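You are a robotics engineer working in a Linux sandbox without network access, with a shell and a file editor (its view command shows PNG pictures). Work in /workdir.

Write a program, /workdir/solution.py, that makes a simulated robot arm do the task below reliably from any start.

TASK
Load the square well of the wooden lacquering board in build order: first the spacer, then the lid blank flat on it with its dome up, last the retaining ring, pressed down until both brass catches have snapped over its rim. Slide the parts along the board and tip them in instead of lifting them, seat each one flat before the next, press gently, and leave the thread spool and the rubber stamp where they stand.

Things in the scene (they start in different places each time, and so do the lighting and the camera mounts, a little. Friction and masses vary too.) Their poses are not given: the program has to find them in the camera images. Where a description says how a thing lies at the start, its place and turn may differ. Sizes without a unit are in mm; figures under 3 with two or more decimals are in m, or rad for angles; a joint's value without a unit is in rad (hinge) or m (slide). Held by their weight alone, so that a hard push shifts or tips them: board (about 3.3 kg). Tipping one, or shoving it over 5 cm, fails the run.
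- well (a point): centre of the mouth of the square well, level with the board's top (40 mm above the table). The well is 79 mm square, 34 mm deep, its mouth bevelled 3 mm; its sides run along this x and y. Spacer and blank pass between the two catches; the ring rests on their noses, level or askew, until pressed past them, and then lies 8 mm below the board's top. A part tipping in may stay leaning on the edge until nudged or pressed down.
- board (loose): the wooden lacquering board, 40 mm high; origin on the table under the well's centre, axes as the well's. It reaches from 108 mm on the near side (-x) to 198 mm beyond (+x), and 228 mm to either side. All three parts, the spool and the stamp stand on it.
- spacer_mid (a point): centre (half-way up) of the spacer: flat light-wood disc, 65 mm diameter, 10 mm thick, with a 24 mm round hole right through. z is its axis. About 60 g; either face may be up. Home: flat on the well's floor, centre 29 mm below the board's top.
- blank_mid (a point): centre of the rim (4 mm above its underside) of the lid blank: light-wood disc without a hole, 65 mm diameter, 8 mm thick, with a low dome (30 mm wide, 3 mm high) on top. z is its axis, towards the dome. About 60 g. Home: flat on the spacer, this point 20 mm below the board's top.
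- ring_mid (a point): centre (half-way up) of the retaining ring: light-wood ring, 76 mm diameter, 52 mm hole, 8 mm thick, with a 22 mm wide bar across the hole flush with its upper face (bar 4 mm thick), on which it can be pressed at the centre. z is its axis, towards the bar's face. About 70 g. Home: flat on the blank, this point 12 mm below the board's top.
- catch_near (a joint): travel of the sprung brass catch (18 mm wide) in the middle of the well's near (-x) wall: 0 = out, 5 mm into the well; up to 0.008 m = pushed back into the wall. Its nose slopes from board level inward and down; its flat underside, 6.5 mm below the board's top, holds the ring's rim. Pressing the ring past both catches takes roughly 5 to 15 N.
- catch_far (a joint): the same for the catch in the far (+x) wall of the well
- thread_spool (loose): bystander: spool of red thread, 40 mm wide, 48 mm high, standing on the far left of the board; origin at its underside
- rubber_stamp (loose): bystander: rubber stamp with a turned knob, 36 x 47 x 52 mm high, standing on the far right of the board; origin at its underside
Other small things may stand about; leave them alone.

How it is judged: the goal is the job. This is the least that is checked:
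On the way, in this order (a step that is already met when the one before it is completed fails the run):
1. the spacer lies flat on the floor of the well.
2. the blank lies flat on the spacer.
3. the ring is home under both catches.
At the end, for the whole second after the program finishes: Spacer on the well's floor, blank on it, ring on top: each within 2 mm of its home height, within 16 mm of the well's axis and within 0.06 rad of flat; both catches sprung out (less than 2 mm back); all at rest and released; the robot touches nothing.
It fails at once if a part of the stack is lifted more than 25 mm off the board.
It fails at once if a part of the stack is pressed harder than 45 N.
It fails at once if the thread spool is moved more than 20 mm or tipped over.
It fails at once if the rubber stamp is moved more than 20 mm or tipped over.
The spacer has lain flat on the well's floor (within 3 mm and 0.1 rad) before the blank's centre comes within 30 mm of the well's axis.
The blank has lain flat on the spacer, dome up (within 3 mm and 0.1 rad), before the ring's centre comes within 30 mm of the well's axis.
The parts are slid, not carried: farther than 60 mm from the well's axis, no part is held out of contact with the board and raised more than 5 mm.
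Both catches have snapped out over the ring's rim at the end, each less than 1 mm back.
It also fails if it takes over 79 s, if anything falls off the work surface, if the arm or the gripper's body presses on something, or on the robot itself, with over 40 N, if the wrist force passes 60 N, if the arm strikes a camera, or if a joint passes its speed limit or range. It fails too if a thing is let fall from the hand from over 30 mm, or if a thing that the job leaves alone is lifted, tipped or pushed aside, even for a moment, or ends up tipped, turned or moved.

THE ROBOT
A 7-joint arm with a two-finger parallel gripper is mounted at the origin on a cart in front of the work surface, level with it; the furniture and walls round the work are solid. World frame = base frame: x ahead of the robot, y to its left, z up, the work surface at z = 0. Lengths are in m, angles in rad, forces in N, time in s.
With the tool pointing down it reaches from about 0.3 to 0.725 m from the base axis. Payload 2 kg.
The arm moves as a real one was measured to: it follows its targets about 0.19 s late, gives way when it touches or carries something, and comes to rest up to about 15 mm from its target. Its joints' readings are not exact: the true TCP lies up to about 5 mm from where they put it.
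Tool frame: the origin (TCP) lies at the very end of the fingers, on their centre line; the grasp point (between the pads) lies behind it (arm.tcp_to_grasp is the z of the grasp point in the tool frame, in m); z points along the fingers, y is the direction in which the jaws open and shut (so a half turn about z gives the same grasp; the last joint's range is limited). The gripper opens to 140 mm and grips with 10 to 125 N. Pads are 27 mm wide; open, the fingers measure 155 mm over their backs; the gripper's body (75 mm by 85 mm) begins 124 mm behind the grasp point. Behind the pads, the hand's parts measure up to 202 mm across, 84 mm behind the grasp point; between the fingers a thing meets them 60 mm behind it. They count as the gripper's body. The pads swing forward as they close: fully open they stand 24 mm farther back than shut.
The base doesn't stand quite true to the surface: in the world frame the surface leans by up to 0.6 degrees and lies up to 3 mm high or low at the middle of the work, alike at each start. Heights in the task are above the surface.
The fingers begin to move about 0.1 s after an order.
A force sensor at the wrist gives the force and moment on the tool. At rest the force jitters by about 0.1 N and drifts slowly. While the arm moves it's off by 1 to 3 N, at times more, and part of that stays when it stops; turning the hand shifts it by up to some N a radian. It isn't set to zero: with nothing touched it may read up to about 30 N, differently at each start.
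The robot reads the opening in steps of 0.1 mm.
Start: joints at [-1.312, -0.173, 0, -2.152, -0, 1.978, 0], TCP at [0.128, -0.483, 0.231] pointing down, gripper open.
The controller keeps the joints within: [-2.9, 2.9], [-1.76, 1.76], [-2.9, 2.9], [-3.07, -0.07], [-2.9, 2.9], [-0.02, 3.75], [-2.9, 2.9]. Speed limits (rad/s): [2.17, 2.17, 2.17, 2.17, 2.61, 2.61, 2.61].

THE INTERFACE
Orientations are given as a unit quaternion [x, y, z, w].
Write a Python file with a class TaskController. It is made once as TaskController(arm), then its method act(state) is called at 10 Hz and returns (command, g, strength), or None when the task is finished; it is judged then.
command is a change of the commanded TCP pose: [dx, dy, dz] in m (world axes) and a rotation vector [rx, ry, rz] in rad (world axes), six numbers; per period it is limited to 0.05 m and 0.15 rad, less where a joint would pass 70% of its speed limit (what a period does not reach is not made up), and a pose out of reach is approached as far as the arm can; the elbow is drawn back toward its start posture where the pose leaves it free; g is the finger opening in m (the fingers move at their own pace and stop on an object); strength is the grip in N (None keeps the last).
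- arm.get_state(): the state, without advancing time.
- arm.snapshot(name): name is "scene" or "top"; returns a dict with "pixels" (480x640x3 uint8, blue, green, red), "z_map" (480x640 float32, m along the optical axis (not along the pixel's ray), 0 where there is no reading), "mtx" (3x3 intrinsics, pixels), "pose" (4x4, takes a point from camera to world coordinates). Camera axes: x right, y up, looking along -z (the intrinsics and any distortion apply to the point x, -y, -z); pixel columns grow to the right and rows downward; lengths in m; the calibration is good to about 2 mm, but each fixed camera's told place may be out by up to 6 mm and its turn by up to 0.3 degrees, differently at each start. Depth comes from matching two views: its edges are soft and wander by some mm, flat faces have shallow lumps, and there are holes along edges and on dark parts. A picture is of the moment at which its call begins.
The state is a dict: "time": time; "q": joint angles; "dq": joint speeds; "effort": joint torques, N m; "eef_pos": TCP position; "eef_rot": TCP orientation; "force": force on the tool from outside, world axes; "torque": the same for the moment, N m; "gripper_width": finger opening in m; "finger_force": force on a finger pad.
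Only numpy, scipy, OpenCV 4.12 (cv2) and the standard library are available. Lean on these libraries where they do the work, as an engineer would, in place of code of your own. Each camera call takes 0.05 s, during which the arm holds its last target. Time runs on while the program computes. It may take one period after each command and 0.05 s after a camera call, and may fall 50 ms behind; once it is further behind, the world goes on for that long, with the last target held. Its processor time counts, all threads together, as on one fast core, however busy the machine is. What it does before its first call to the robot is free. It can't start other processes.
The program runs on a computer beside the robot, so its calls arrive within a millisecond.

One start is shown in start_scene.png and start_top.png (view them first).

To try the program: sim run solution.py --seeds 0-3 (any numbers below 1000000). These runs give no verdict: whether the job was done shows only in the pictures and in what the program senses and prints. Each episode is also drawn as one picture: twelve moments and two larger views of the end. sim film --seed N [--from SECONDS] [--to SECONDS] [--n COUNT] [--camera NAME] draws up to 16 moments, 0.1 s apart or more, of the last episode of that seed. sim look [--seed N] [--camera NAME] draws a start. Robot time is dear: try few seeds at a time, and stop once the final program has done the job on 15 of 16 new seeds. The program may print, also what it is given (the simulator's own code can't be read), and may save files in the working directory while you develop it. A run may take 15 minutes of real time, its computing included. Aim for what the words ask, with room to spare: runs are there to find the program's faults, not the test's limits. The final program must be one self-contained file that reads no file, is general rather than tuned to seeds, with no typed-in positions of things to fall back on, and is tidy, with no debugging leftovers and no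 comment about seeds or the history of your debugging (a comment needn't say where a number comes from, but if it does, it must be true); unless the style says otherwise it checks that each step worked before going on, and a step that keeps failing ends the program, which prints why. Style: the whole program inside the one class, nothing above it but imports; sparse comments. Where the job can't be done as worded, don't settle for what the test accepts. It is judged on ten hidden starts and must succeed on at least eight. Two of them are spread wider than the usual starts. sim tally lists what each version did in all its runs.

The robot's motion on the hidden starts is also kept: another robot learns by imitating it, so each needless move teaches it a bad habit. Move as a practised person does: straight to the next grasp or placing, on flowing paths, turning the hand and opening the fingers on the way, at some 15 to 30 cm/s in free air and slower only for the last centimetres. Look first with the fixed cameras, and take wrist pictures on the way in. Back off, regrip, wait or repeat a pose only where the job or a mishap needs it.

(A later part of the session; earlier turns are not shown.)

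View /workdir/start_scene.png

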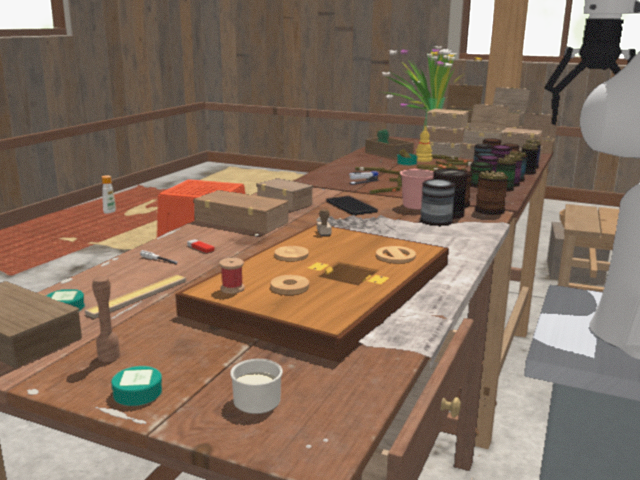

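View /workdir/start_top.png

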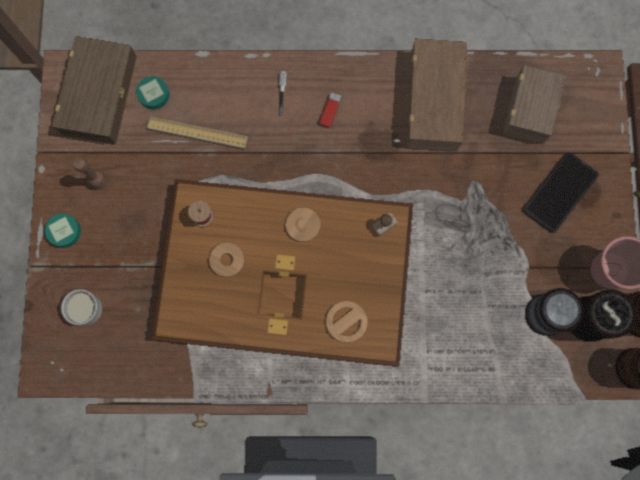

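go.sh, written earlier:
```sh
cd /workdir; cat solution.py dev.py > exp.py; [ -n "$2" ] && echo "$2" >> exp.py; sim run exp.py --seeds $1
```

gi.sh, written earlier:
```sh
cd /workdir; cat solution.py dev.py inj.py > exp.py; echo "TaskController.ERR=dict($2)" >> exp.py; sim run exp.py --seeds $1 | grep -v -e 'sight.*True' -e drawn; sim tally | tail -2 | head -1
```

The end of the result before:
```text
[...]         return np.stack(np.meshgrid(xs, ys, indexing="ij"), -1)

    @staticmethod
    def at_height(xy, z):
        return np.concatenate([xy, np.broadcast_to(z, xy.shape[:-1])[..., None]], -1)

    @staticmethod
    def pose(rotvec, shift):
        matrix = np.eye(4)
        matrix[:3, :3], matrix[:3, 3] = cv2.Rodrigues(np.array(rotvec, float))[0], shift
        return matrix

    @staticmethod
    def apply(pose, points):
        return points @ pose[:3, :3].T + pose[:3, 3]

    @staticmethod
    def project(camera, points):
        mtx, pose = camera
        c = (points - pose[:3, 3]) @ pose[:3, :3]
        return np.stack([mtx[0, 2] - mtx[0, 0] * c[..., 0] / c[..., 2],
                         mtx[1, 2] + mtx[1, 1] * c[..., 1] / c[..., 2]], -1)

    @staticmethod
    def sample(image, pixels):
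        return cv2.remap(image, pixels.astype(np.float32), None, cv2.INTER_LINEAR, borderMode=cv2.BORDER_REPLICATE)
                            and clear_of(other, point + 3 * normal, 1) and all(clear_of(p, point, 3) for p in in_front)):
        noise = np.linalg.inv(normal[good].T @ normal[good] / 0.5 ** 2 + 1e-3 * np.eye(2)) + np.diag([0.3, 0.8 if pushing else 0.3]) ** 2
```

```bash
cd /workdir && wc solution.py && sed -n 1,330p solution.py
```

```bash
cd /workdir && sed -n 330,800p solution.py
```

```bash
cd /workdir && cat dev.py mock.py go.sh gi.sh t7.py; sim tally
```

```text
  703  4415 38094 solution.py
import itertools

import cv2
import numpy as np
from scipy import ndimage
from scipy.optimize import least_squares
from scipy.spatial.transform import Rotation


class TaskController:
    """Slides each part to the well between two fingertips, tips it in and presses it home.

    Hand poses are (x, y, z, yaw) in the board's frame, whose origin is the middle of the well's mouth.
    """

    class Failed(Exception):
        """The job cannot go on."""

    class Mishap(Exception):
        """A step went wrong and is worth another try."""

    # Radius, thickness, and height of the middle of the top face at home.
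    PARTS = {"spacer": (0.0325, 0.010, -0.024), "blank": (0.0325, 0.008, -0.013), "ring": (0.038, 0.008, -0.008)}
    BOARD_MID, BOARD_HALF = np.array([0.045, 0.0]), np.array([0.153, 0.228])
    BOARD_HEIGHT, EDGING, MOUTH = 0.04, 0.008, 0.0425

    PAD_WIDTH, PAD_THICKNESS = 0.027, 0.0075
    FORK = 0.040  # finger opening in which a part is cradled
    SHUT_REACH = 0.0007  # how much farther the tips reach when shut
    UNSEEN_TIP = 0.0011  # how much shorter than they are the fingers look
    SKIM = 0.0025
    STANDOFF = 0.014
    RING_OVERRUN = 0.0035
    SEATED = 0.002
    ATTEMPTS, LAST_RETRY = 4, 60.0

    CELL = 0.003
    MAP_X, MAP_Y = np.arange(-0.45, 0.40, CELL), np.arange(-0.70, 0.45, CELL)

    # The arm: links as (a, d, alpha); gains (hand, joints) and friction as identified from its motion.
    LINKS = ((0, 0.333, 0), (0, 0, -np.pi / 2), (0, 0.316, np.pi / 2), (0.0825, 0, np.pi / 2),
             (-0.0825, 0.384, -np.pi / 2), (0, 0, np.pi / 2), (0.088, 0, np.pi / 2))
    FLANGE, TOOL = 0.107, 0.3509
    STIFFNESS = np.diag([400.0] * 3 + [15.0] * 3), np.diag([40.0, 30, 50, 25, 35, 25, 10])
    DAMPING = np.diag([35.0] * 3 + [2.1] * 3), np.diag([5.8, 7.2, 5.1, 5.3, 3.0, 1.9, 1.1])
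    FRICTION_FORWARD = np.array([0.74, 0.54, 0.52, 0.58, 1.04, 0.60, 0.40])
    FRICTION_BACKWARD = np.array([0.69, 1.55, 0.94, 1.12, 0.79, 0.98, 0.32])
    JOINT_SPEED = 0.62 * np.array([2.17] * 4 + [2.61] * 3)
    WRIST_RANGE, REACH = 2.65, (0.31, 0.725)
    PERIOD, LAG, KP, KI = 0.1, 0.27, 0.35, 0.14

    def __init__(self, arm):
        self.arm = arm
        self.side_correction = None
        self.steps = self.job()

    def act(self, state):
        self.state = state
        return next(self.steps, None)

    # ---- The job ----

    def job(self):
        try:
            self.survey(list(self.PARTS))
            self.start_servo()
            lookout = self.goal
            routes = self.plan_routes()
            for name in self.PARTS:
                for attempt in range(1, self.ATTEMPTS + 1):
                    try:
                        yield from self.load(name, routes[name])
                        break
                    except self.Mishap as mishap:
                        print(f"The {name}, attempt {attempt}: {mishap}.")
                        yield from self.withdraw(lookout)
                        if attempt == self.ATTEMPTS or self.state["time"] > self.LAST_RETRY:
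                            raise self.Failed(f"the {name} could not be seated")
                        self.survey(list(self.loose))
                        self.doubt += np.eye(3) * 0.003 ** 2
                        self.hold(self.hand_pose(self.goal[3]))
                        routes = self.plan_routes()
            yield from self.withdraw()
            print("Spacer, blank and ring are seated.")
        except self.Failed as failure:
            print(f"Stopped: {failure}.")

    def load(self, name, route):
        yield from self.land(route[0])
        yield from self.slide(name, route)
        yield from self.press(name)
        del self.loose[name]

    def land(self, spot):
        """Fly to spot behind a part, sight the fingertips on the way down and feel for the board."""
        self.doubt += np.diag([0.0007, 0.0007, 0.001]) ** 2
        self.sighted = False
        above = spot + [0, 0, 0.004 + 1.5 * np.sqrt(self.doubt[2, 2]), 0]
        for i, goal in enumerate(self.pace(self.flight(above), 0.28, end=0.025)):
            tip = self.fingertip()
            if tip[2] > -0.005:
                self.opening = self.FORK
            if not self.sighted and tip[2] < 0.065 and np.linalg.norm(tip[:2] - spot[:2]) < 0.04:
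                self.sight_fingers()
            if i > 3 and self.bumped(10):
                raise self.Mishap("the hand met something on its way")
            yield self.servo(goal)
        zero = np.median(self.forces[-3:], 0)[2]
        while not (self.stalled() and self.state["force"][2] - zero > 2.5):
            if self.goal[2] < -0.022:
                raise self.Mishap("the fingers did not find the board")
            if not self.sighted:
                self.sight_fingers()
            yield self.servo(self.goal - [0, 0, 0.002, 0], feeling=True)
        height = self.fingertip()[2]
        if abs(height) > 0.002 + 2.5 * np.sqrt(self.doubt[2, 2]):
            raise self.Mishap("the fingers came down on something other than the board")
        self.learn(np.array([[0.0, 0.0, 1.0]]), np.array([-height]), np.array([[0.0002 ** 2]]))
        self.rest_on_contact()

    def slide(self, name, route):
        """Push the part along its route and over the edge; shutting fingers give a disc the last nudge."""
        ring = name == "ring"
        route = route + [0, 0, self.SKIM, 0]
        speed = np.clip(1.5 * np.linalg.norm(self.cradled(name, route), axis=1) - 0.01, 0.06, 0.16)
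        speed[:8] = 0.07
        for i, goal in enumerate(self.pace(route, speed, turn=0.9, end=0.0 if ring else 0.04)):
            left = np.linalg.norm(self.cradled(name, goal))
            if i > 4 and self.bumped(6.5):
                if left > 0.01:
                    raise self.Mishap("it stuck on the way")
                return
            if left < 0.02 and not ring:
                self.opening = 0.0
            elif left > 0.045 and i % 2 and not self.sighted:
                self.sight_fingers(name)
            yield self.servo(goal)

    def press(self, name):
        """Press on the middle of the part in the well and check that it lies at its home height."""
        ring = name == "ring"
        home = self.PARTS[name][2] + self.SHUT_REACH
        light, firm = (15, 23) if ring else (3, 9)
        start = self.goal
        end = np.array([0, 0, 0.007 if ring else home + 0.006, start[3]])
        if ring:
            corners = [start, start * [1.95, 1.95, 1, 1] + [0, 0, 0.009, 0], end + [0, 0, 0.028, 0], end]
        else:
            corners = [start, start * [0.1, 0.1, 1, 1], end * [1, 1, 0, 1], end]
        zero = np.median(self.forces, 0)[2]
        for i, goal in enumerate(self.pace(self.bezier(np.array(corners), 40), 0.1, end=0.025)):
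            if i > 2 and self.bumped(6.5):
                if np.linalg.norm(self.fingertip()[:2]) > 0.012:
                    raise self.Mishap("it stands proud of the well")
                break
            if self.fingertip()[2] > 0.008 or not ring:
                self.opening = 0.0
            yield self.servo(goal)
        while True:
            force, proud = self.state["force"][2] - zero, self.fingertip()[2] - home
            loaded = self.stalled() and force > (light if proud < self.SEATED else firm)
            if loaded or proud < -0.004 or self.goal[2] < home - 0.055:
                break
            yield self.servo(self.goal - [0, 0, 0.004 if ring else 0.002, 0], feeling=True)
        self.rest_on_contact()
        if not -0.003 < proud < self.SEATED:
            raise self.Mishap(f"the fingers stopped {proud * 1000:+.0f} mm from its home height")

    def withdraw(self, lookout=None):
        """Lift the hand clear and, if a lookout is given, take it there, out of the cameras' way."""
        if lookout is None:
            path = np.linspace(self.goal, self.goal * [1, 1, 0, 1] + [0, 0, 0.08, 0], 30)
        else:
            path = self.flight(lookout, lift=0.04)
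        for goal in self.pace(path, 0.28):
            yield self.servo(goal)
        for _ in range(2):
            yield self.servo(self.goal)

    # ---- Planning ----

    def setback(self, name):
        """How far the TCP is behind the centre of a part that sits between the fingertips."""
        return np.sqrt(self.PARTS[name][0] ** 2 - (self.FORK / 2) ** 2) + self.PAD_WIDTH / 2

    def cradled(self, name, poses):
        """Centre of the part between the fingertips, for each hand pose."""
        return poses[..., :2] + self.setback(name) * self.facing[name] * self.unit(poses[..., 3])

    def plan_routes(self):
        """Hand paths for the parts, each with the half turn of the hand that keeps the last joint in range."""
        names = list(self.loose)
        routes = [self.plan_route(name, names[i + 1:]) for i, name in enumerate(names)]
        options = []
        for route in routes:
            world = self.apply(self.board, route[:, :3])
            wrist = np.arctan2(world[:, 1], world[:, 0]) - route[:, 3] - np.arctan2(self.board[1, 0], self.board[0, 0])
            options.append([(k, 20 * max(0, np.abs(wrist - k * np.pi).max() - self.WRIST_RANGE)) for k in range(-3, 4)])

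        def cost(choice):
            yaw, total = self.goal[3], 0.0
            for route, (k, penalty) in zip(routes, choice):
                total += abs(route[0, 3] + k * np.pi - yaw) + penalty
                yaw = route[-1, 3] + k * np.pi
            return total

        choice = min(itertools.product(*options), key=cost)
        self.facing = {name: (-1.0) ** k for name, (k, _) in zip(names, choice)}
        return {name: route + [0, 0, 0, k * np.pi] for name, route, (k, _) in zip(names, routes, choice)}

    def plan_route(self, name, waiting):
        """The shortest gentle curve that meets a side of the well squarely and clears everything else."""
        radius, start = self.PARTS[name][0], self.loose[name]
        if np.abs(start).max() < self.MOUTH + 0.015:
            return self.plan_nudge(name, waiting)
        curves = []
        for inward in self.unit(np.arange(4) * np.pi / 2):
            entry = -(self.MOUTH + 0.01) * inward
            span = np.linalg.norm(entry - start)
            bearing = np.arctan2(*(entry - start)[::-1])
            curves += [[start, start + lead * span * out, entry - tail * span * inward, entry]
                       for out in self.unit(bearing + np.radians(np.arange(-90, 91, 10)))
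                       for lead in (0.3, 0.55) for tail in (0.2, 0.35, 0.6)]
        curves = np.array(curves)
        centre, tangent = self.bezier(curves, 30), self.bezier(np.diff(curves, axis=1), 30)
        heading = np.unwrap(np.arctan2(tangent[..., 1], tangent[..., 0]))
        length, turn = np.linalg.norm(np.diff(centre, axis=1), axis=-1), np.abs(np.diff(heading))
        cost = (length + 0.02 * turn + 0.0004 * turn ** 2 / (length + 1e-5)).sum(1)

        tcp = centre - self.setback(name) * self.unit(heading)
        tcp = np.concatenate([tcp[:, :1] - self.STANDOFF * self.unit(heading[:, :1]), tcp], 1)
        heading = np.concatenate([heading[:, :1], heading], 1)
        pads = np.stack([tcp + along * self.PAD_WIDTH / 2 * self.unit(heading)
                         + side * (self.FORK / 2 + self.PAD_THICKNESS) * self.unit(heading + np.pi / 2)
                         for along in (-1, 0, 1) for side in (-1, 1)])
        room = np.minimum(self.look_up(self.clearance, centre).min(1) - radius,
                          self.look_up(self.clearance, pads).min((0, 2))) - 0.006
        for other in waiting:
            at, size = self.loose[other], self.PARTS[other][0]
            room = np.minimum(room, np.linalg.norm(centre - at, axis=-1).min(1) - radius - size)
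            room = np.minimum(room, np.linalg.norm(pads - at, axis=-1).min((0, 2)) - size)
        footing = self.inset(pads[:, :, 0]).max(0)
        early_tip = self.MOUTH + 0.01 - np.abs(centre).max(-1).min(1)
        reach = np.linalg.norm(self.apply(self.board, self.at_height(tcp, 0.0))[..., :2], axis=-1)
        stretch = np.maximum(reach.max(1) - self.REACH[1], self.REACH[0] - reach.min(1))
        for shortfall in (0.014 - room, 0.016 - footing, 0.025 - self.inset(centre).min(1), early_tip, 0.4 * stretch):
            cost += 8 * np.maximum(shortfall, 0)
        best = np.where(room > -0.004, cost, np.inf).argmin()
        if room[best] <= -0.004:
            raise self.Failed(f"there is no clear way to slide the {name} to the well")
        path = np.column_stack([self.at_height(tcp[best], 0.0), heading[best]])
        return np.vstack([np.linspace(path[0], path[1], 8), path[2:-1],
                          np.linspace(path[-1], self.push_end(name, path[-1, 3]), 16)])

    def plan_nudge(self, name, waiting):
        """A straight push, from a free side, for a part that is already at or in the well's mouth."""
        start = self.loose[name]
        behind = np.abs(start).max() + self.setback(name) + 0.02

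        def cost(heading):
            spot = -behind * self.unit(heading)
            taken = any(np.linalg.norm(spot - self.loose[other]) < self.PARTS[other][0] + 0.035 for other in waiting)
            return start @ self.unit(heading) + taken

        heading = min(np.arange(4) * np.pi / 2, key=cost)
        return np.linspace(np.r_[-behind * self.unit(heading), 0, heading], self.push_end(name, heading), 30)

    def push_end(self, name, heading):
        overrun = self.RING_OVERRUN if name == "ring" else 0.0
        return np.r_[(overrun - self.setback(name)) * self.unit(heading), 0, heading]

    def flight(self, end, lift=0.008):
        """The lowest arc to end that leaves and arrives vertically and clears what stands in between."""
        start = self.goal
        leave = np.r_[start[:2], max(start[2], lift), start[3]]
        arrive = np.r_[end[:2], max(end[2], 0.016), end[3]]
        for top in np.arange(0.06, 0.35, 0.015):
            arc = self.bezier(np.array([leave, np.r_[leave[:2], max(top, leave[2]), leave[3]],
                                        np.r_[arrive[:2], max(top, arrive[2]), arrive[3]], arrive]), 80)
            under_way = np.minimum(*(np.linalg.norm(arc[:, :2] - p[:2], axis=1) for p in (leave, arrive))) > 0.01
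            if (arc[:, 2] > self.look_up(self.headroom, arc[:, :2]))[under_way].all():
                break
        return np.vstack([np.linspace(start, leave, 10), arc, np.linspace(arrive, end, 6)])

    def pace(self, path, speed, turn=1.25, end=0.0, accel=0.55):
        """Goals, one per period, that run along path from the present speed within the given limits."""
        speed = np.broadcast_to(speed, len(path))
        keep = np.r_[True, np.abs(np.diff(path, axis=0)).max(1) > 1e-6]
        path, speed = path[keep], speed[keep]
        metric = np.array([1, 1, 1, 0.06])
        step = np.diff(path, axis=0) * metric
        length = np.linalg.norm(step, axis=1)
        heading = step / length[:, None]
        bend = np.linalg.norm(np.diff(heading, axis=0), axis=1) / (length[1:] + length[:-1]) * 2
        spin = np.abs(heading[1:, 3]) / metric[3]
        limit = np.minimum(speed[1:-1], np.minimum(turn / (spin + 1e-6), np.sqrt(accel / (bend + 1e-6))))
        present = (self.trail[-1] - self.trail[-2])[1:] * metric @ heading[0] / self.PERIOD
        v = np.r_[max(present, 0.0), np.maximum(limit, 0.03), end]
        for i in range(1, len(v)):
            v[i] = min(v[i], np.sqrt(v[i - 1] ** 2 + 2 * accel * length[i - 1]))
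        for i in range(len(v) - 2, -1, -1):
            v[i] = min(v[i], np.sqrt(v[i + 1] ** 2 + 2 * accel * length[i]))
        times = np.r_[0, np.cumsum(2 * length / (v[1:] + v[:-1]))]
        ticks = np.linspace(0, times[-1], max(1, round(times[-1] / self.PERIOD)) + 1)[1:]
        return np.column_stack([np.interp(ticks, times, column) for column in path.T])

    # ---- Arm control ----

    def start_servo(self):
        self.sent = np.array(self.state["eef_pos"]), Rotation.from_quat(self.state["eef_rot"])
        self.offset, self.used_offset, self.trim = np.zeros(3), np.zeros(3), np.zeros(3)
        self.doubt = np.diag([0.005, 0.005, 0.004]) ** 2
        self.opening = self.FORK
        self.forces = [self.state["force"]] * 8
        self.hold(self.hand_pose(0.0))

    def hold(self, pose):
        self.goal = pose
        self.trail = [np.r_[self.state["time"] - age * self.PERIOD, pose[:3] - self.used_offset, pose[3]]
                      for age in (4, 3, 2, 1)]

    def rest_on_contact(self):
        self.used_offset[2] = self.offset[2]
        self.forces = self.forces[:1] * 8
        self.hold(np.r_[self.goal[:2], self.fingertip()[2], self.goal[3]])

    def bumped(self, limit):
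        """Whether the wrist force has just jumped by limit; if so the hand stops where it is, clear of the load."""
        jump = self.state["force"] - np.median(self.forces[:5], 0)
        if np.linalg.norm(jump) < limit:
```

```text
        if np.linalg.norm(jump) < limit:
            return False
        self.hold(np.r_[self.fingertip() + 0.002 * (jump @ self.board[:3, :3]) / np.linalg.norm(jump), self.goal[3]])
        return True

    def stalled(self):
        return abs(self.state["eef_pos"][2] - self.last_height) < 0.0008

    def hand_pose(self, near_yaw):
        across = self.board[:3, :3].T @ Rotation.from_quat(self.state["eef_rot"]).apply([1, 0, 0])
        turn = (np.arctan2(across[1], across[0]) - near_yaw + np.pi) % (2 * np.pi) - np.pi
        return np.r_[self.fingertip(), near_yaw + turn]

    def fingertip(self, state=None):
        """Best estimate of where the fingertips really are."""
        return self.apply(np.linalg.inv(self.board), np.asarray((state or self.state)["eef_pos"])) + self.offset

    def learn(self, rows, misfit, noise):
        """Kalman update of the offset between the fingertips' reported and true places."""
        gain = self.doubt @ rows.T @ np.linalg.inv(rows @ self.doubt @ rows.T + noise)
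        self.offset = self.offset + gain @ misfit
        self.doubt = self.doubt - gain @ rows @ self.doubt

    def servo(self, goal, feeling=False):
        """The command that takes the hand to goal; while feeling for a surface, height is left to give way."""
        now = self.state["time"]
        self.goal = goal
        self.forces = self.forces[1:] + [self.state["force"]]
        self.last_height = self.state["eef_pos"][2]
        self.used_offset += np.clip(0.5 * (self.offset - self.used_offset), -0.003, 0.003)
        self.trail = self.trail[-5:] + [np.r_[now, goal[:3] - self.used_offset, goal[3]]]
        trail = np.array(self.trail)
        due = np.array([np.interp(now - self.LAG, trail[:, 0], column) for column in trail.T[1:4]])
        error = due - (self.fingertip() - self.offset)
        blocked = min(error[2], 0.0) if feeling else 0.0
        error = np.clip(error, -0.004, 0.004) * [1, 1, not feeling] * (blocked > -0.003)
        self.trim += self.KI * error

        before, pose, after = trail[-3:, 1:]
        axes = self.board[:3, :3]
        speed, accel = (after - before) / (2 * self.PERIOD), (after - 2 * pose + before) / self.PERIOD ** 2
        lead, inverse = self.lead(*(np.r_[axes @ v[:3], axes[:, 2] * v[3]] for v in (speed, accel)), blocked)
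        position = self.apply(self.board, pose[:3] + self.trim + self.KP * error) + lead[:3]
        turn = Rotation.from_rotvec(lead[3:]) * Rotation.from_matrix(axes) * Rotation.from_euler("xz", [np.pi, pose[3]])
        move = np.r_[position - self.sent[0], (turn * self.sent[1].inv()).as_rotvec()]
        move /= max(1.0, np.linalg.norm(move[:3]) / 0.045, np.linalg.norm(move[3:]) / 0.145,
                    np.max(np.abs(inverse @ move) / self.PERIOD / self.JOINT_SPEED))
        self.sent = self.sent[0] + move[:3], Rotation.from_rotvec(move[3:]) * self.sent[1]
        return move, self.opening, 20.0

    def lead(self, speed, accel, blocked):
        """How far the target must be ahead of the hand to overcome inertia, damping and joint friction."""
        dq = np.asarray(self.state["dq"])
        frame, frames = np.eye(4), []
        for (a, d, alpha), angle in zip(self.LINKS, self.state["q"] + dq * self.PERIOD):
            frame = frame @ self.pose([alpha, 0, 0], [a, 0, 0]) @ self.pose([0, 0, angle], [0, 0, d])
            frames.append(frame)
        axes, origins = np.array(frames)[:, :3, 2], np.array(frames)[:, :3, 3]

        def jacobian(point, joints=7):
            return np.hstack([np.cross(axes, point - origins), axes]).T * (np.arange(7) < joints)

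        flange, tool = (jacobian(origins[6] + length * axes[6]) for length in (self.FLANGE, self.TOOL))
        lumps = (3.9, jacobian(origins[2], 3)[:3]), (2.8, jacobian(origins[4], 5)[:3]), (3.1, flange[:3])
        inertia = sum(mass * j.T @ j for mass, j in lumps) + 0.04 * np.eye(7)
        stiffness, damping = (flange.T @ hand @ flange + joint for hand, joint in (self.STIFFNESS, self.DAMPING))
        inverse = np.linalg.pinv(tool)
        rate = dq + inverse @ (speed - tool @ dq)
        slip = np.tanh(rate / 0.012)
        friction = slip * np.where(slip > 0, self.FRICTION_FORWARD, self.FRICTION_BACKWARD)
        lead = tool @ np.linalg.solve(stiffness, inertia @ inverse @ accel + damping @ rate + friction)
        give = tool @ np.linalg.solve(stiffness, tool[2])
        return lead + blocked * give / give[2] * [1, 1, 0, 1, 1, 1], inverse

    # ---- Perception ----

    def survey(self, names):
        """Find the board, the named parts and the obstacles from above, and relate the side camera to them."""
        top, side = self.arm.snapshot("top"), self.arm.snapshot("scene")
        self.state = self.arm.get_state()
        points = self.cloud(top)
        self.board = self.find_board(top, points)
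        to_board = np.linalg.inv(self.board)
        self.board[2, 3] = self.BOARD_HEIGHT
        self.top_camera = top["mtx"], to_board @ top["pose"]
        image = top["pixels"].astype(np.float32)
        self.loose = self.find_parts(image, names)
        self.map_obstacles(image, self.apply(to_board, points))
        if self.side_correction is None:
            self.side_correction = self.align((side["mtx"], to_board @ side["pose"]), side["pixels"].astype(np.float32))
        self.side_camera = side["mtx"], to_board @ side["pose"] @ self.side_correction

    def cloud(self, shot):
        mtx, depth = shot["mtx"], cv2.medianBlur(shot["z_map"], 3)
        v, u = np.mgrid[:depth.shape[0], :depth.shape[1]]
        rays = np.stack([(u - mtx[0, 2]) / mtx[0, 0], (mtx[1, 2] - v) / mtx[1, 1], -np.ones(u.shape)], -1)
        return self.apply(shot["pose"], rays * np.where(depth > 0, depth, np.nan)[..., None])

    def find_board(self, shot, points):
        """Pose of the well's mouth in the world: roughly from depth, finely from the board's dark edging."""
        camera, cell = (shot["mtx"], shot["pose"]), 0.006
        xy = self.grid(np.arange(0.0, 1.1, cell), np.arange(-0.7, 0.7, cell))
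        level = (np.abs(points[..., 2] - self.BOARD_HEIGHT - 0.003) < 0.017).astype(np.float32)
        level = self.sample(level, self.project(camera, self.at_height(xy, self.BOARD_HEIGHT)))
        span = np.arange(-50, 51) * cell
        x, y = self.grid(span, span).T.swapaxes(1, 2)
        outside = np.maximum(np.abs(x) - self.BOARD_HALF[0], np.abs(y) - self.BOARD_HALF[1])
        shape = np.where(outside < 0, 1.0, -1.0 * (outside < 0.025)).astype(np.float32)
        shape[np.maximum(np.abs(x + self.BOARD_MID[0]), np.abs(y)) < self.MOUTH] = -3
        matches = []
        for degrees in range(-60, 61, 3):
            turned = cv2.warpAffine(shape, cv2.getRotationMatrix2D((50, 50), degrees, 1), shape.shape)
            _, score, _, (j, i) = cv2.minMaxLoc(cv2.matchTemplate(level, turned, cv2.TM_CCORR))
            matches.append((score / (shape > 0).sum(), np.radians(degrees), *xy[i + 50, j + 50]))
        score, yaw, x, y = max(matches)
        if score < 0.6:
            raise self.Failed("the board is not in view")
        board = self.pose([0, 0, yaw], [x, y, self.BOARD_HEIGHT]) @ self.pose([0, 0, 0], [*-self.BOARD_MID, 0])

        local = self.apply(np.linalg.inv(board), points[::3, ::3].reshape(-1, 3))
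        local = local[(self.inset(local[:, :2]) > 0.02) & (np.abs(local[:, 2]) < 0.025)]
        slope_x, slope_y, rise = self.robust_fit(self.at_height(local[:, :2], 1.0), local[:, 2], 0.002)
        board = board @ self.pose([slope_y, -slope_x, 0], [0, 0, rise])

        warmth = shot["pixels"].astype(np.float32) @ np.float32([-0.3, 0, 1])
        along = np.tile(np.linspace(-0.9, 0.9, 40), 4)[:, None]
        normal = np.repeat(self.unit(np.arange(4) * np.pi / 2), 40, 0)
        edge = (normal + along * normal[:, ::-1]) * (self.BOARD_HALF - self.EDGING) + self.BOARD_MID
        rows = np.column_stack([normal, edge[:, 0] * normal[:, 1] - edge[:, 1] * normal[:, 0], np.abs(normal)])
        for reach in (0.018, 0.005):
            steps = np.arange(-reach, reach, 0.00025)
            probes = self.at_height(edge[:, None] + steps[:, None] * normal[:, None], 0.0)
            profile = self.sample(warmth, self.project(camera, self.apply(board, probes)))
            found = steps[ndimage.gaussian_filter(profile, (0.7, 5), order=(0, 1), mode="nearest").argmin(1)]
            x, y, yaw = self.robust_fit(rows, found, 0.0005)[:3]
            board = board @ self.pose([0, 0, yaw], [x, y, 0])
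        return board

    def pale_map(self, image):
        """Map, from above, of what is less red than the board's wood, in light or shade: 0 wood, 1 parts."""
        xy = self.grid(self.MAP_X, self.MAP_Y)
        paleness = self.paleness(cv2.GaussianBlur(image, (0, 0), 0.7))
        paleness = self.sample(paleness, self.project(self.top_camera, self.at_height(xy, 0.008)))
        on_board = self.inset(xy) > 0.008
        wood, light = np.percentile(paleness[on_board & (np.abs(xy).max(-1) > 0.08)], [50, 96])
        pale = np.clip(2 * (paleness - wood) / max(light - wood, 0.06) - 0.6, 0, 1)
        return xy, (pale * on_board).astype(np.float32)

    @staticmethod
    def paleness(image):
        return (0.6 * image[..., 0] + 0.4 * image[..., 1] + 3) / (image[..., 2] + 3)

    def find_parts(self, image, names):
        """Centres of the parts; the one being loaded may also be part of the way into the well."""
        xy, pale = self.pale_map(image)
        span = np.arange(-15, 16) * self.CELL
        distance = np.linalg.norm(self.grid(span, span), axis=-1)

        def mean(inner, outer):
            band = (distance >= inner) & (distance < outer)
            return cv2.filter2D(pale, -1, band / band.sum())

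        core, body = mean(0, 0.009), mean(0.014, 0.024)
        disc = np.minimum(body, mean(0.027, 0.031)) - mean(0.035, 0.038)
        scores = {"spacer": np.minimum(disc, 1 - core), "blank": np.minimum(disc, core),
                  "ring": np.minimum(mean(0.028, 0.036) - mean(0.041, 0.045), 2 * (1 - body))}
        from_well = np.abs(xy).max(-1)
        parts = {}
        for name in names:
            score = scores[name] * (from_well > self.MOUTH)
            if score.max() < 0.55 and name == names[0]:
                radius = self.PARTS[name][0]
                score = mean(radius - 0.009, radius - 0.002) - 0.5 * mean(radius + 0.003, radius + 0.007)
                score = (score + 3 * from_well) * (from_well < self.MOUTH + 0.015)
            if score.max() < 0.55:
                raise self.Failed(f"the {name} is not in view")
            rough = xy[np.unravel_index(score.argmax(), score.shape)]
            fine = self.locate(self.top_camera, image, name, rough, 0.003)
            parts[name] = rough if fine is None else fine
        return parts

    def map_obstacles(self, image, points):
        """Maps of the distance to things that must be left alone and of the height needed to pass over."""
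        xy, pale = self.pale_map(image)
        points = points[np.isfinite(points[..., 2]) & (points[..., 2] > 0.02)]
        world, hand = self.apply(self.board, points), np.asarray(self.state["eef_pos"])
        own_arm = (np.linalg.norm(world[:, :2] - hand[:2], axis=1) < 0.35) & (world[:, 2] > hand[2] - 0.03)
        points = points[~own_arm & (np.linalg.norm(world[:, :2], axis=1) > 0.25)]
        height = np.zeros(pale.shape, np.float32)
        cells = np.round((points[:, :2] - xy[0, 0]) / self.CELL).astype(int)
        inside = ((cells >= 0) & (cells < height.shape)).all(1)
        np.maximum.at(height, tuple(cells[inside].T), points[inside, 2])
        others = (pale > 0.8) & (np.abs(xy).max(-1) > 0.08)
        for name, centre in self.loose.items():
            others &= np.linalg.norm(xy - centre, axis=-1) > self.PARTS[name][0] + 0.006
        others = ndimage.binary_opening(others) | (height > 0)
        self.clearance = cv2.distanceTransform((~others).astype(np.uint8), cv2.DIST_L2, 5) * self.CELL
        finger = cv2.dilate(height, cv2.getStructuringElement(cv2.MORPH_ELLIPSE, (31, 31)))
        knuckle = cv2.dilate(height, np.ones((67, 67), np.uint8))
        self.headroom = np.maximum(np.maximum(finger, 0.008) + 0.014, knuckle - 0.07)

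    def align(self, camera, image):
        """The correction to the side camera's pose with which it sees the parts where the top camera does."""
        mtx, pose = camera
        known, seen = [], []
        for name, centre in self.loose.items():
            found = self.locate(camera, image, name, centre, 0.048)
            if found is not None:
                known.append([*centre, self.PARTS[name][1] / 2])
                seen.append(self.project(camera, np.r_[found, self.PARTS[name][1] / 2]))
        if not known:
            raise self.Failed("the side camera sees none of the parts")

        def correction(p):
            return self.pose(p[:3] * 0.005, p[3:] * 0.006)

        def misfit(p):
            return np.r_[(self.project((mtx, pose @ correction(p)), np.array(known)) - seen).ravel() / 0.2, p]

        return correction(least_squares(misfit, np.zeros(6)).x)

    def outline(self, camera, name, centres, rays):
        """Image points of the silhouette of a part lying at each of the centres."""
        radius, thickness, _ = self.PARTS[name]
        far_side = rays @ (camera[1][:2, 3] - np.reshape(centres, (-1, 2)).mean(0)) < 0
        return self.project(camera, self.at_height(centres[..., None, :] + radius * rays, thickness * far_side))

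    def locate(self, camera, image, name, guess, reach):
        """Centre of a part lying on the board near guess, or None."""
        paleness = self.paleness(image)
        rays = self.unit(np.arange(72) * np.pi / 36)
        base = self.project(camera, self.at_height(guess + self.PARTS[name][0] * rays, 0.0))
        normal = (np.roll(base, 1, 0) - np.roll(base, -1, 0))[:, ::-1] * [1, -1]
        normal *= np.sign(np.sum(normal * (base - base.mean(0)))) / np.linalg.norm(normal, axis=1, keepdims=True)
        span = np.arange(-reach, reach + 1e-6, 0.003)
        centres = guess + self.grid(span, span).reshape(-1, 2)
        rims = self.outline(camera, name, centres, rays)
        inner, outer = self.sample(paleness, rims - 2 * normal), self.sample(paleness, rims + 2 * normal)
        centre = centres[(np.clip(inner - outer, 0, 0.12) * (inner < 0.85)).sum(1).argmax()]
        for _ in range(3):
            rim, *moved = self.outline(camera, name, centre + 0.001 * np.eye(3, 2, -1), rays)
            shift, inner, outer = self.edges(paleness, rim, normal)
            good = (inner - outer > 0.05) & (inner < 0.85)
            if good.sum() < 30:
                return None
            rows = np.column_stack([np.sum((m - rim) * normal, 1) for m in moved] + [np.ones(len(rim))])
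            centre = centre + 0.001 * self.robust_fit(rows[good], shift[good], 0.3)[:2]
        return centre

    def edges(self, channel, points, normal):
        """How far along the normals the edges lie from the points, and the levels on their two sides."""
        steps = np.linspace(-2.5, 2.5, 21)
        profile = self.sample(channel, points[:, None] + steps[:, None] * normal[:, None])
        inner, outer = profile[:, :3].mean(1), profile[:, -3:].mean(1)
        share = np.clip((profile - outer[:, None]) / (inner - outer + 1e-6)[:, None], 0, 1)
        return (share.mean(1) - 0.5) * 5.25, inner, outer

    def finger_outline(self, state, tip, pushing):
        """Points and outward normals of the unhidden stretches of the fingertips' silhouette in the side camera."""
        def hull(pixels):
            return cv2.convexHull(pixels.astype(np.float32))[:, 0]

        def clear_of(shape, pixel, margin):
            return cv2.pointPolygonTest(shape, tuple(map(float, pixel)), True) < -margin

        axes = self.board[:3, :3].T @ Rotation.from_quat(state["eef_rot"]).as_matrix()
        inside = state["gripper_width"] / 2
        box = np.array(list(itertools.product((-self.PAD_WIDTH / 2, self.PAD_WIDTH / 2),
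                                              (inside, inside + self.PAD_THICKNESS), (-self.UNSEEN_TIP, -0.04))))
        fingers = [tip + (box * [1, side, 1]) @ axes.T for side in (1, -1)]
        parts = dict(self.loose)
        if pushing:
            parts[pushing] = self.cradled(pushing, np.r_[tip, np.arctan2(axes[1, 0], axes[0, 0])])
        eye, rays = self.side_camera[1][:2, 3], self.unit(np.arange(24) * np.pi / 12)
        points, normals = [], []
        for finger, other in (fingers, fingers[::-1]):
            shape, other = (hull(self.project(self.side_camera, f)) for f in (finger, other))
            in_front = [hull(self.outline(self.side_camera, name, centre, rays)) for name, centre in parts.items()
                        if np.linalg.norm(centre - eye) < np.linalg.norm(finger[:, :2] - eye, axis=1).max()]
            for a, b in zip(shape, np.roll(shape, -1, 0)):
                length = np.linalg.norm(b - a)
                normal = (b - a)[::-1] * [1, -1] / length
                for along in np.arange(1.5, length - 1.4, 1.0 if normal[1] > 0.5 else 2.0):
                    point = a + (b - a) * along / length
                    if (normal[1] > -0.4 and point[1] > shape[:, 1].max() - 17 and clear_of(other, point, 1)
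                            and clear_of(other, point + 3 * normal, 1) and all(clear_of(p, point, 3) for p in in_front)):
                        points.append(point)
                        normals.append(normal)
        return np.array(points), np.array(normals)

    def sight_fingers(self, pushing=None):
        """Refine the hand's offset from a side picture of the black fingertips, if it shows them clearly."""
        state = self.arm.get_state()
        red = self.arm.snapshot("scene")["pixels"][..., 2].astype(np.float32)
        tip = self.fingertip(state)
        points, normal = self.finger_outline(state, tip, pushing)
        if len(points) < 10:
            return
        pixel, *moved = self.project(self.side_camera, tip + 0.001 * np.eye(4, 3, -1))
        rows = (np.array(moved) - pixel).T / 0.001
        spread = rows @ self.doubt @ rows.T + np.eye(2) * 0.5 ** 2

        black = 95
        shifts = self.grid(np.arange(-12, 12.1, 0.5), np.arange(-12, 12.1, 0.5)).reshape(-1, 2)
        shifts = shifts[np.sum(shifts @ np.linalg.inv(spread) * shifts, 1) < 3.5 ** 2]
        inner, outer = (self.sample(red, points + shifts[:, None] + k * normal) for k in (-1.5, 1.5))
        shift = shifts[(np.clip(np.log((outer + 1) / (inner + 1)), 0, 0.7) * (inner < black)).sum(1).argmax()]
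        for _ in range(2):
            found, inner, outer = self.edges(red, points + shift, normal)
            good = (inner < black) & (outer > 1.4 * inner + 5) & (np.abs(found) < 1.5)
            if good.mean() < 0.6:
                return
            shift = shift + self.robust_fit(np.vstack([normal[good], 0.1 * np.eye(2)]), np.r_[found[good], 0, 0], 0.3)
        noise = np.linalg.inv(normal[good].T @ normal[good] / 0.5 ** 2 + 1e-3 * np.eye(2)) + np.diag([0.3, 0.8 if pushing else 0.3]) ** 2
        if good[normal[:, 1] > 0.5].sum() < 4:
            noise[1, 1] = 1e4
        self.learn(rows, shift, noise)
        self.sighted = True

    # ---- Geometry ----

    def inset(self, xy):
        """How far points lie inside the board's edge."""
        return (self.BOARD_HALF - np.abs(xy - self.BOARD_MID)).min(-1)

    def look_up(self, chart, xy):
        cells = np.round((xy - [self.MAP_X[0], self.MAP_Y[0]]) / self.CELL).astype(int)
        cells = np.clip(cells, 0, np.array(chart.shape) - 1)
        return chart[cells[..., 0], cells[..., 1]]

    @staticmethod
    def robust_fit(rows, values, scale):
        start = np.linalg.lstsq(rows, values, rcond=None)[0]
        return least_squares(lambda p: rows @ p - values, start, lambda p: rows.copy(), loss="soft_l1", f_scale=scale,
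                             ftol=1e-4).x

    @staticmethod
    def bezier(corners, count):
        t, degree = np.linspace(0, 1, count)[:, None], corners.shape[-2] - 1
        k = np.arange(degree + 1)
        return np.where((k > 0) & (k < degree), degree, 1) * t ** k * (1 - t) ** (degree - k) @ corners

    @staticmethod
    def unit(angle):
        return np.stack([np.cos(angle), np.sin(angle)], -1)

    @staticmethod
    def grid(xs, ys):
        return np.stack(np.meshgrid(xs, ys, indexing="ij"), -1)

    @staticmethod
    def at_height(xy, z):
        return np.concatenate([xy, np.broadcast_to(z, xy.shape[:-1])[..., None]], -1)

    @staticmethod
    def pose(rotvec, shift):
        matrix = np.eye(4)
        matrix[:3, :3], matrix[:3, 3] = cv2.Rodrigues(np.array(rotvec, float))[0], shift
        return matrix

    @staticmethod
    def apply(pose, points):
        return points @ pose[:3, :3].T + pose[:3, 3]

    @staticmethod
    def project(camera, points):
        mtx, pose = camera
        c = (points - pose[:3, 3]) @ pose[:3, :3]
        return np.stack([mtx[0, 2] - mtx[0, 0] * c[..., 0] / c[..., 2],
                         mtx[1, 2] + mtx[1, 1] * c[..., 1] / c[..., 2]], -1)

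    @staticmethod
    def sample(image, pixels):
        return cv2.remap(image, pixels.astype(np.float32), None, cv2.INTER_LINEAR, borderMode=cv2.BORDER_REPLICATE)
```

```text


Base = TaskController
class TaskController(Base):
    SAVE = True
    WATCH = ()
    def __init__(self, arm):
        self.log = []; self.shots = []; self.tag = ''
        outer = self
        class Tap:
            def get_state(s): return arm.get_state()
            def snapshot(s, n):
                st = arm.get_state(); r = arm.snapshot(n)
                outer.shots.append((n, outer.tag or 'start', st, r if not outer.tag else dict(r, z_map=r['z_map'] if n == 'top' else None)))
                return r
        super().__init__(Tap())
    def act(self, state):
        r = super().act(state)
        if r is None and self.SAVE:
            import pickle, os
            for n in range(999):
                try: f = open('/workdir/runs/r%03d.pkl' % n, 'xb'); break
                except FileExistsError: pass
            pickle.dump(dict(log=self.log, shots=self.shots, board=self.board), f); f.close()
            print('saved', n)
        return r
    def servo(self, goal, *a, **k):
        import sys
        self.tag = sys._getframe(1).f_code.co_name + ' ' + next(iter(self.loose), '')
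        if self.WATCH and self.tag.split()[0] in ('slide', 'press', 'withdraw') and np.linalg.norm(goal[:2]) < .07 and len(self.log) % 2 == 0 and self.tag.split()[-1] in self.WATCH: self.arm.snapshot('scene')
        r = super().servo(goal, *a, **k)
        self.log.append(dict(self.state, tag=self.tag, goal=np.array(goal), trim=self.trim.copy(), hand=self.fingertip(), cmd=self.sent[0], cmdrot=self.sent[1].as_quat(), err=self.error.copy(), offset=self.offset.copy(), move=r[0]))
        return r
    def sight_fingers(self, *a):
        self.info = None
        r = super().sight_fingers(*a)
        if self.SAVE: print('  sight %.1f' % self.state['time'], r, (self.offset*1e3).round(1), self.info and (self.info if not r else (self.info['shift'].round(1), round(self.info['good'],2), self.info['n'], int(self.info['down']), int(self.info['inner']))))
        return r
    def plan_route(self, name, *a):
        self.info = {}
        r = super().plan_route(name, *a)
        if self.SAVE: print(name, (self.loose[name]*1e3).round(), 'heading', np.degrees(r[[0, -1], 3]).round(), {k: round(float(v), 3) for k, v in self.info.items()})
        return r
    def withdraw(self, *a):
        yield from super().withdraw(*a)
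        if self.PEEK and not a:
            for g in self.pace(np.linspace(self.goal, [0, -.22, .14, self.goal[3]], 30), .25): yield self.servo(g)
            for _ in range(3): yield self.servo(self.goal)
            self.tag = 'end'; self.arm.snapshot('top')
    PEEK = True
import pickle,sys,glob,time,numpy as np
from kin import *
P=np.load('model.npy')
class Mock:
    def __init__(s,d,seed=0):
        s.d=d;s.q=Q0.copy();s.v=np.zeros(7);s.f=np.zeros(7);s.qc=Q0.copy();s.flt=Q0.copy();s.t=0;s.cmds=[(-9,Q0.copy())];s.rng=np.random.default_rng(seed)
        s.p,s.R,_=fk(Q0);s.F=np.zeros(3);s.ctl=None;s.scale=s.rng.uniform(.9,1.1,7);s.peak=0;s.lim=0;s.dz=s.rng.uniform(-.005,.005)
    def get_state(s):
        p,Rm,J=fk(s.q)
        return dict(time=s.t,q=s.q.copy(),dq=s.v+s.rng.normal(0,.002,7),eef_pos=p,eef_rot=R.from_matrix(Rm).as_quat(),force=s.F+s.rng.normal(0,.3,3),gripper_width=.04,torque=np.zeros(3),effort=np.zeros(7))
    def snapshot(s,n):
        s.run(.05);return s.d[n]
    def command(s,c):
        s.p=s.p+c[:3];s.R=R.from_rotvec(c[3:]).as_matrix()@s.R
        J=fk(s.qc)[2];q=s.qc+P[35]*(np.eye(7)-np.linalg.pinv(J)@J)@((Q0-s.qc)*[0,1,1,1,1,1,0]);q=ik(q,s.p,s.R,n=3)
        s.lim=max(s.lim,(np.abs(q-s.qc)/.1/([2.17]*4+[2.61]*3)).max())
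        s.cmds.append((s.t,q-s.qc));s.qc=q;s.run(.1)
    def run(s,T):
        h=.01;M=dyn(s.q)[0]+(P[36]-.1)*np.eye(7);Jf=fk(s.q,.107)[2];A=Jf[:3].T@Jf[:3];B=Jf[3:].T@Jf[3:]
        Kp=P[0]*A+P[1]*B+np.diag(P[4:11]);Kd=P[2]*A+P[3]*B+np.diag(P[11:18]);p0,_,J=fk(s.q);q0=s.q.copy()
        for _ in range(round(T/h)):
            tgt=s.qc-sum(d*(1-np.clip((s.t+h/2-t-P[32])/P[34],0,1)) for t,d in s.cmds[-3:]);s.flt+=(tgt-s.flt)*(1-np.exp(-h/P[33]))
            tau=Kp@(s.flt-s.q);H=M+h*Kd;s.F=np.zeros(3);c=s.ctl;pen=0
            if hasattr(c,'loose'):
                x=c.apply(np.linalg.inv(c.board),p0+J[:3]@(s.q-q0));z=s.dz
                if np.abs(x[:2]).max()<.027 and c.loose: z+=c.PARTS[next(iter(c.loose))][2] if not c.tag.startswith('land') else -.03
                if c.tag.startswith('withdraw'): z=-1
                pen=z-x[2]
                if pen>0: tau=tau+J[2]*2e4*pen;H=H+np.outer(J[2],J[2])*(h*h*2e4+h*100)
            Hi=np.linalg.inv(H);v=Hi@(M@s.v+h*(tau-s.f))
            for it in range(3):
                for j in range(7):
                    nf=np.clip(s.f[j]+v[j]/(h*Hi[j,j]),-P[25+j]*s.scale[j],P[18+j]*s.scale[j]);v-=Hi[:,j]*h*(nf-s.f[j]);s.f[j]=nf
            if pen>0: s.F[2]=max(0,2e4*(pen-h*J[2]@v)-100*J[2]@v);s.peak=max(s.peak,s.F[2])
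            s.v=v;s.q=s.q+h*v;s.t+=h
def run(f,**kw):
    ns={};exec(open('solution.py').read()+open('dev.py').read(),ns);ns['print']=kw.pop('pr',lambda *a:0);T=ns['TaskController'];T.SAVE=False
    for k,v in kw.items(): setattr(T,k,v)
    m=Mock(pickle.load(open(f,'rb')),int(f[-6:-4]));c=T(m);m.ctl=c
    def sight(*a):
        m.snapshot('scene');c.sightings+=1;c.learn(np.eye(3),np.array([0,0,-m.dz])-c.offset,np.eye(3)*.0015**2);return True
    c.sight_fingers=sight
    while m.t<79:
        r=c.act(m.get_state())
        if r is None: break
        m.command(r[0])
    return m,c
def stats(a):
    f,kw=a;m,c=run(f,**kw);L=c.log
    e=np.array([l['err'] for l in L if l['tag'].startswith('slide')])*1e3
    z=np.array([l['hand'][2] for l in L if l['tag'].startswith('slide') and l['hand'][2]>-1])*1e3
    lat=[np.array([-np.sin(l['goal'][3]),np.cos(l['goal'][3])])@l['hand'][:2]*1e3 for l in L if l['tag'].startswith('slide') and np.linalg.norm(l['hand'][:2])<.08]
    mv=np.array([l['move'][:3] for l in L])*1e3
    return m.t,*np.sqrt((e**2).mean(0)),np.abs(e[:,2]).max(),z.max(),np.abs(lat).max(),np.sqrt(np.mean(np.square(lat))),np.sqrt((np.diff(mv,axis=0)**2).mean()),m.peak,m.lim
if __name__=='__main__':
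    from multiprocessing import Pool
    np.set_printoptions(precision=2,suppress=True,linewidth=200)
    print('t ex ey ez ezmax zmax latmax latrms jerk peak lim')
    with Pool(4) as p:
        for a in sys.argv[1:]:
            kw=eval('dict(%s)'%a);r=np.array(p.map(stats,[(f,kw) for f in sorted(glob.glob('data/s0*.pkl'))[:8]]));print(a,r.mean(0),r.max(0))
cd /workdir; cat solution.py dev.py > exp.py; [ -n "$2" ] && echo "$2" >> exp.py; sim run exp.py --seeds $1
cd /workdir; cat solution.py dev.py inj.py > exp.py; echo "TaskController.ERR=dict($2)" >> exp.py; sim run exp.py --seeds $1 | grep -v -e 'sight.*True' -e drawn; sim tally | tail -2 | head -1
import pickle,numpy as np,cv2,time,sys,glob
from solution import TaskController as T
np.set_printoptions(precision=2,suppress=True,linewidth=200)
ims=[]
for f in sorted(glob.glob('data/s*.pkl')):
    d=pickle.load(open(f,'rb'))
    class A:
        def snapshot(s,n): return d[n]
        def get_state(s): return d['state']
    c=T(A());c.state=d['state'];t=time.process_time();c.survey(list(c.PARTS));al=getattr(c,'info',np.zeros(12));c.start_servo();R=c.plan_routes();t=time.process_time()-t
    inf=[]
    for i,n in enumerate(R): c.plan_route(n,list(R)[i+1:]);inf+=[np.array(list(getattr(c,'info',{}).values())[1:])*1e3]
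    print(f[5:8],'%.2f'%t,c.board[:2,3],'%4.0f'%np.degrees(np.arctan2(c.board[1,0],c.board[0,0])),np.array(getattr(c,'scores',[])),len(al),np.abs(al[:-6]).max().round(1),np.abs(al[-6:]).max().round(1),*[x.round() for x in inf])
    xy=c.grid(np.arange(.24,-.15,-.001),np.arange(.26,-.26,-.001));im=c.sample(d['top']['pixels'],c.project(c.top_camera,c.at_height(xy,.005)));im=cv2.convertScaleAbs(im,alpha=1.3)
    im[c.look_up(c.clearance,xy)==0,0]=255
    px=lambda p:np.round((np.array([.26,.24])-p[...,::-1])*1e3).astype(np.int32)
    for n,r in R.items():
        cv2.polylines(im,[px(c.cradled(n,r))],False,(255,255,255),1);cv2.putText(im,n[0],tuple(px(c.loose[n]).tolist()),0,.7,(0,0,255),2)
        for s in(-1,1):
            cv2.polylines(im,[px(r[:,:2]+s*.024*c.unit(r[:,3]+np.pi/2))],False,(0,255,0),1)
            cv2.line(im,*[tuple(px(r[0,:2]+s*.024*c.unit(r[0,3]+np.pi/2)+k*.0135*c.unit(r[0,3])).tolist()) for k in(-1,1)],(0,0,0),6)
    cv2.putText(im,f[5:8],(3,20),0,.7,(0,255,255),2);ims.append(cv2.resize(im,None,fx=.75,fy=.75,interpolation=cv2.INTER_AREA))
for k in (0,1): cv2.imwrite('pics/%s.png'%'ab'[k],np.vstack([np.hstack(ims[i:i+5]) for i in range(20*k,20*k+20,5)]))
versions 1-1: 8 runs
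version 2, exp.py: 1 runs, on seeds 0; peak wrist force 28 N, highest fall 6 mm, largest shift of a thing to be left alone 0 mm
version 3, idrun.py: 1 runs, on seeds 1; peak wrist force 1 N, highest fall 0 mm, largest shift of a thing to be left alone 0 mm
version 4, exp.py: 1 runs, on seeds 0; peak wrist force 25 N, highest fall 4 mm, largest shift of a thing to be left alone 18 mm
version 5, exp.py: 2 runs, on seeds 0,2; peak wrist force 19 N, highest fall 6 mm, largest shift of a thing to be left alone 0 mm
version 6, cap.py: 32 runs, on seeds 8-39; peak wrist force 0 N, highest fall 0 mm, largest shift of a thing to be left alone 0 mm
version 7, exp.py: 4 runs, on seeds 8-9,11,23; peak wrist force 18 N, highest fall 5 mm, largest shift of a thing to be left alone 0 mm
version 8, exp.py: 2 runs, on seeds 9,23; peak wrist force 8 N, highest fall 0 mm, largest shift of a thing to be left alone 0 mm
version 9, exp.py: 1 runs, on seeds 23; peak wrist force 18 N, highest fall 5 mm, largest shift of a thing to be left alone 0 mm
version 10, exp.py: 1 runs, on seeds 8; peak wrist force 30 N, highest fall 5 mm, largest shift of a thing to be left alone 0 mm
version 11, exp.py: 1 runs, on seeds 8; peak wrist force 18 N, highest fall 5 mm, largest shift of a thing to be left alone 0 mm
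version 12, exp.py: 1 runs, on seeds 20; peak wrist force 17 N, highest fall 6 mm, largest shift of a thing to be left alone 0 mm
version 13, exp.py: 1 runs, on seeds 3; peak wrist force 29 N, highest fall 4 mm, largest shift of a thing to be left alone 0 mm
The program as it stands hasn't run.
```

```bash
cd /workdir && python3 - <<'E'
s=open('solution.py').read()
def rep(a,b):
    global s
    assert s.count(a)==1,a
    s=s.replace(a,b)
rep('''                    if (normal[1] > -0.4 and point[1] > shape[:, 1].max() - 17 and clear_of(other, point, 1)
                            and clear_of(other, point + 3 * normal, 1) and all(clear_of(p, point, 3) for p in in_front)):
''','''                    if (normal[1] > -0.4 and point[1] > shape[:, 1].max() - 17
                            and clear_of(other, point, 1) and clear_of(other, point + 3 * normal, 1)
                            and all(clear_of(part, point, 3) for part in in_front)):
''')
rep('''        noise = np.linalg.inv(normal[good].T @ normal[good] / 0.5 ** 2 + 1e-3 * np.eye(2)) + np.diag([0.3, 0.8 if pushing else 0.3]) ** 2
''','''        noise = np.linalg.inv(normal[good].T @ normal[good] / 0.5 ** 2 + 1e-3 * np.eye(2))
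        noise += np.diag([0.3, 0.8 if pushing else 0.3]) ** 2
''')
rep('''        if ring:
            corners =''','''        if ring:
            # Draw back before rising, or the pads would lever the ring up.
            corners =''')
rep('''    def stalled(self):
''','''    def stalled(self):
        """Whether the hand's height has all but stopped changing."""
''')
open('solution.py','w').write(s)
d=open('dev.py').read()
d=d.replace("err=self.error.copy()","err=np.zeros(3)")
d=d.replace("""        self.info = None
        r = super().sight_fingers(*a)
""","""        r = super().sight_fingers(*a)
""").replace(""", r, (self.offset*1e3).round(1), self.info and (self.info if not r else (self.info['shift'].round(1), round(self.info['good'],2), self.info['n'], int(self.info['down']), int(self.info['inner']))))""",", self.sighted, (self.offset*1e3).round(1))")
open('dev.py','w').write(d)
m=open('mock.py').read().replace("c.sightings+=1","c.sighted=True");open('mock.py','w').write(m)
E
awk 'length>120' solution.py; cat inj.py; export OMP_NUM_THREADS=1; python3 t7.py | cut -c1-60 | head -50; python3 mock.py "PEEK=False"
```

```text

Dev = TaskController
class TaskController(Dev):
    def slide(self, name, route):
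        e = self.ERR.get(name); self.ERR = {k: v for k, v in self.ERR.items() if k != name}
        if e:
            d = self.facing[name]*self.unit(route[-1,3]); v = (e[0]*d + e[1]*np.array([-d[1], d[0]]))*1e-3
            route = route + np.clip(np.linspace(0, 1.6, len(route)), 0, 1)[:, None]*np.r_[v, 0, 0]
        yield from super().slide(name, route)
s00 0.23 [0.48 0.  ]   13 [] 12 0.0 0.0 [] [] []
s01 0.20 [ 0.51 -0.02]  -12 [] 12 0.0 0.0 [] [] []
s02 0.22 [ 0.48 -0.08]  -11 [] 12 0.0 0.0 [] [] []
s03 0.20 [0.47 0.02]    2 [] 12 0.0 0.0 [] [] []
s04 0.20 [0.5  0.12]   -6 [] 12 0.0 0.0 [] [] []
s05 0.20 [ 0.52 -0.  ]   -3 [] 12 0.0 0.0 [] [] []
s06 0.20 [0.47 0.08]   12 [] 12 0.0 0.0 [] [] []
s07 0.20 [0.46 0.1 ]   -8 [] 12 0.0 0.0 [] [] []
s08 0.21 [ 0.55 -0.07]  -13 [] 12 0.0 0.0 [] [] []
s09 0.21 [ 0.54 -0.  ]   10 [] 12 0.0 0.0 [] [] []
s10 0.21 [0.48 0.04]   -1 [] 12 0.0 0.0 [] [] []
s11 0.22 [0.51 0.09]    8 [] 12 0.0 0.0 [] [] []
s12 0.21 [0.47 0.06]   14 [] 12 0.0 0.0 [] [] []
s13 0.21 [0.47 0.  ]   -9 [] 12 0.0 0.0 [] [] []
s14 0.20 [0.54 0.11]   -7 [] 12 0.0 0.0 [] [] []
s15 0.19 [ 0.52 -0.02]  -13 [] 12 0.0 0.0 [] [] []
s16 0.21 [ 0.5  -0.02]   -4 [] 12 0.0 0.0 [] [] []
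s17 0.20 [ 0.46 -0.07]  -12 [] 12 0.0 0.0 [] [] []
s18 0.20 [ 0.5  -0.12]   -4 [] 12 0.0 0.0 [] [] []
s19 0.21 [0.53 0.08]  -13 [] 12 0.0 0.0 [] [] []
s20 0.20 [0.46 0.02]    1 [] 12 0.0 0.0 [] [] []
s21 0.21 [0.54 0.08]    6 [] 12 0.0 0.0 [] [] []
s22 0.21 [ 0.52 -0.11]    4 [] 12 0.0 0.0 [] [] []
s23 0.21 [0.53 0.06]  -11 [] 12 0.0 0.0 [] [] []
s24 0.21 [0.51 0.1 ]    0 [] 12 0.0 0.0 [] [] []
s25 0.21 [ 0.49 -0.15]   -4 [] 12 0.0 0.0 [] [] []
s26 0.20 [ 0.47 -0.04]    6 [] 12 0.0 0.0 [] [] []
s27 0.21 [ 0.48 -0.13]   -5 [] 12 0.0 0.0 [] [] []
s28 0.20 [0.47 0.  ]   -6 [] 12 0.0 0.0 [] [] []
s29 0.20 [0.55 0.06]  -12 [] 12 0.0 0.0 [] [] []
s30 0.20 [ 0.48 -0.09]    3 [] 12 0.0 0.0 [] [] []
s31 0.20 [ 0.49 -0.09]   -1 [] 12 0.0 0.0 [] [] []
s32 0.20 [ 0.47 -0.04]   -7 [] 12 0.0 0.0 [] [] []
s33 0.20 [0.47 0.05]   -5 [] 12 0.0 0.0 [] [] []
s34 0.20 [ 0.51 -0.  ]    4 [] 12 0.0 0.0 [] [] []
s35 0.22 [ 0.49 -0.1 ]   13 [] 12 0.0 0.0 [] [] []
s36 0.22 [ 0.49 -0.13]    4 [] 12 0.0 0.0 [] [] []
s37 0.21 [ 0.52 -0.09]    6 [] 12 0.0 0.0 [] [] []
s38 0.22 [0.46 0.01]   -3 [] 12 0.0 0.0 [] [] []
s39 0.21 [0.51 0.03]   -5 [] 12 0.0 0.0 [] [] []
t ex ey ez ezmax zmax latmax latrms jerk peak lim
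PEEK=False [21.81  0.    0.    0.    0.    3.88  1.35  0.72  4.6  16.06  0.53] [24.55  0.    0.    0.    0.    4.38  2.15  1.02  4.84 17.18  0.64]
```

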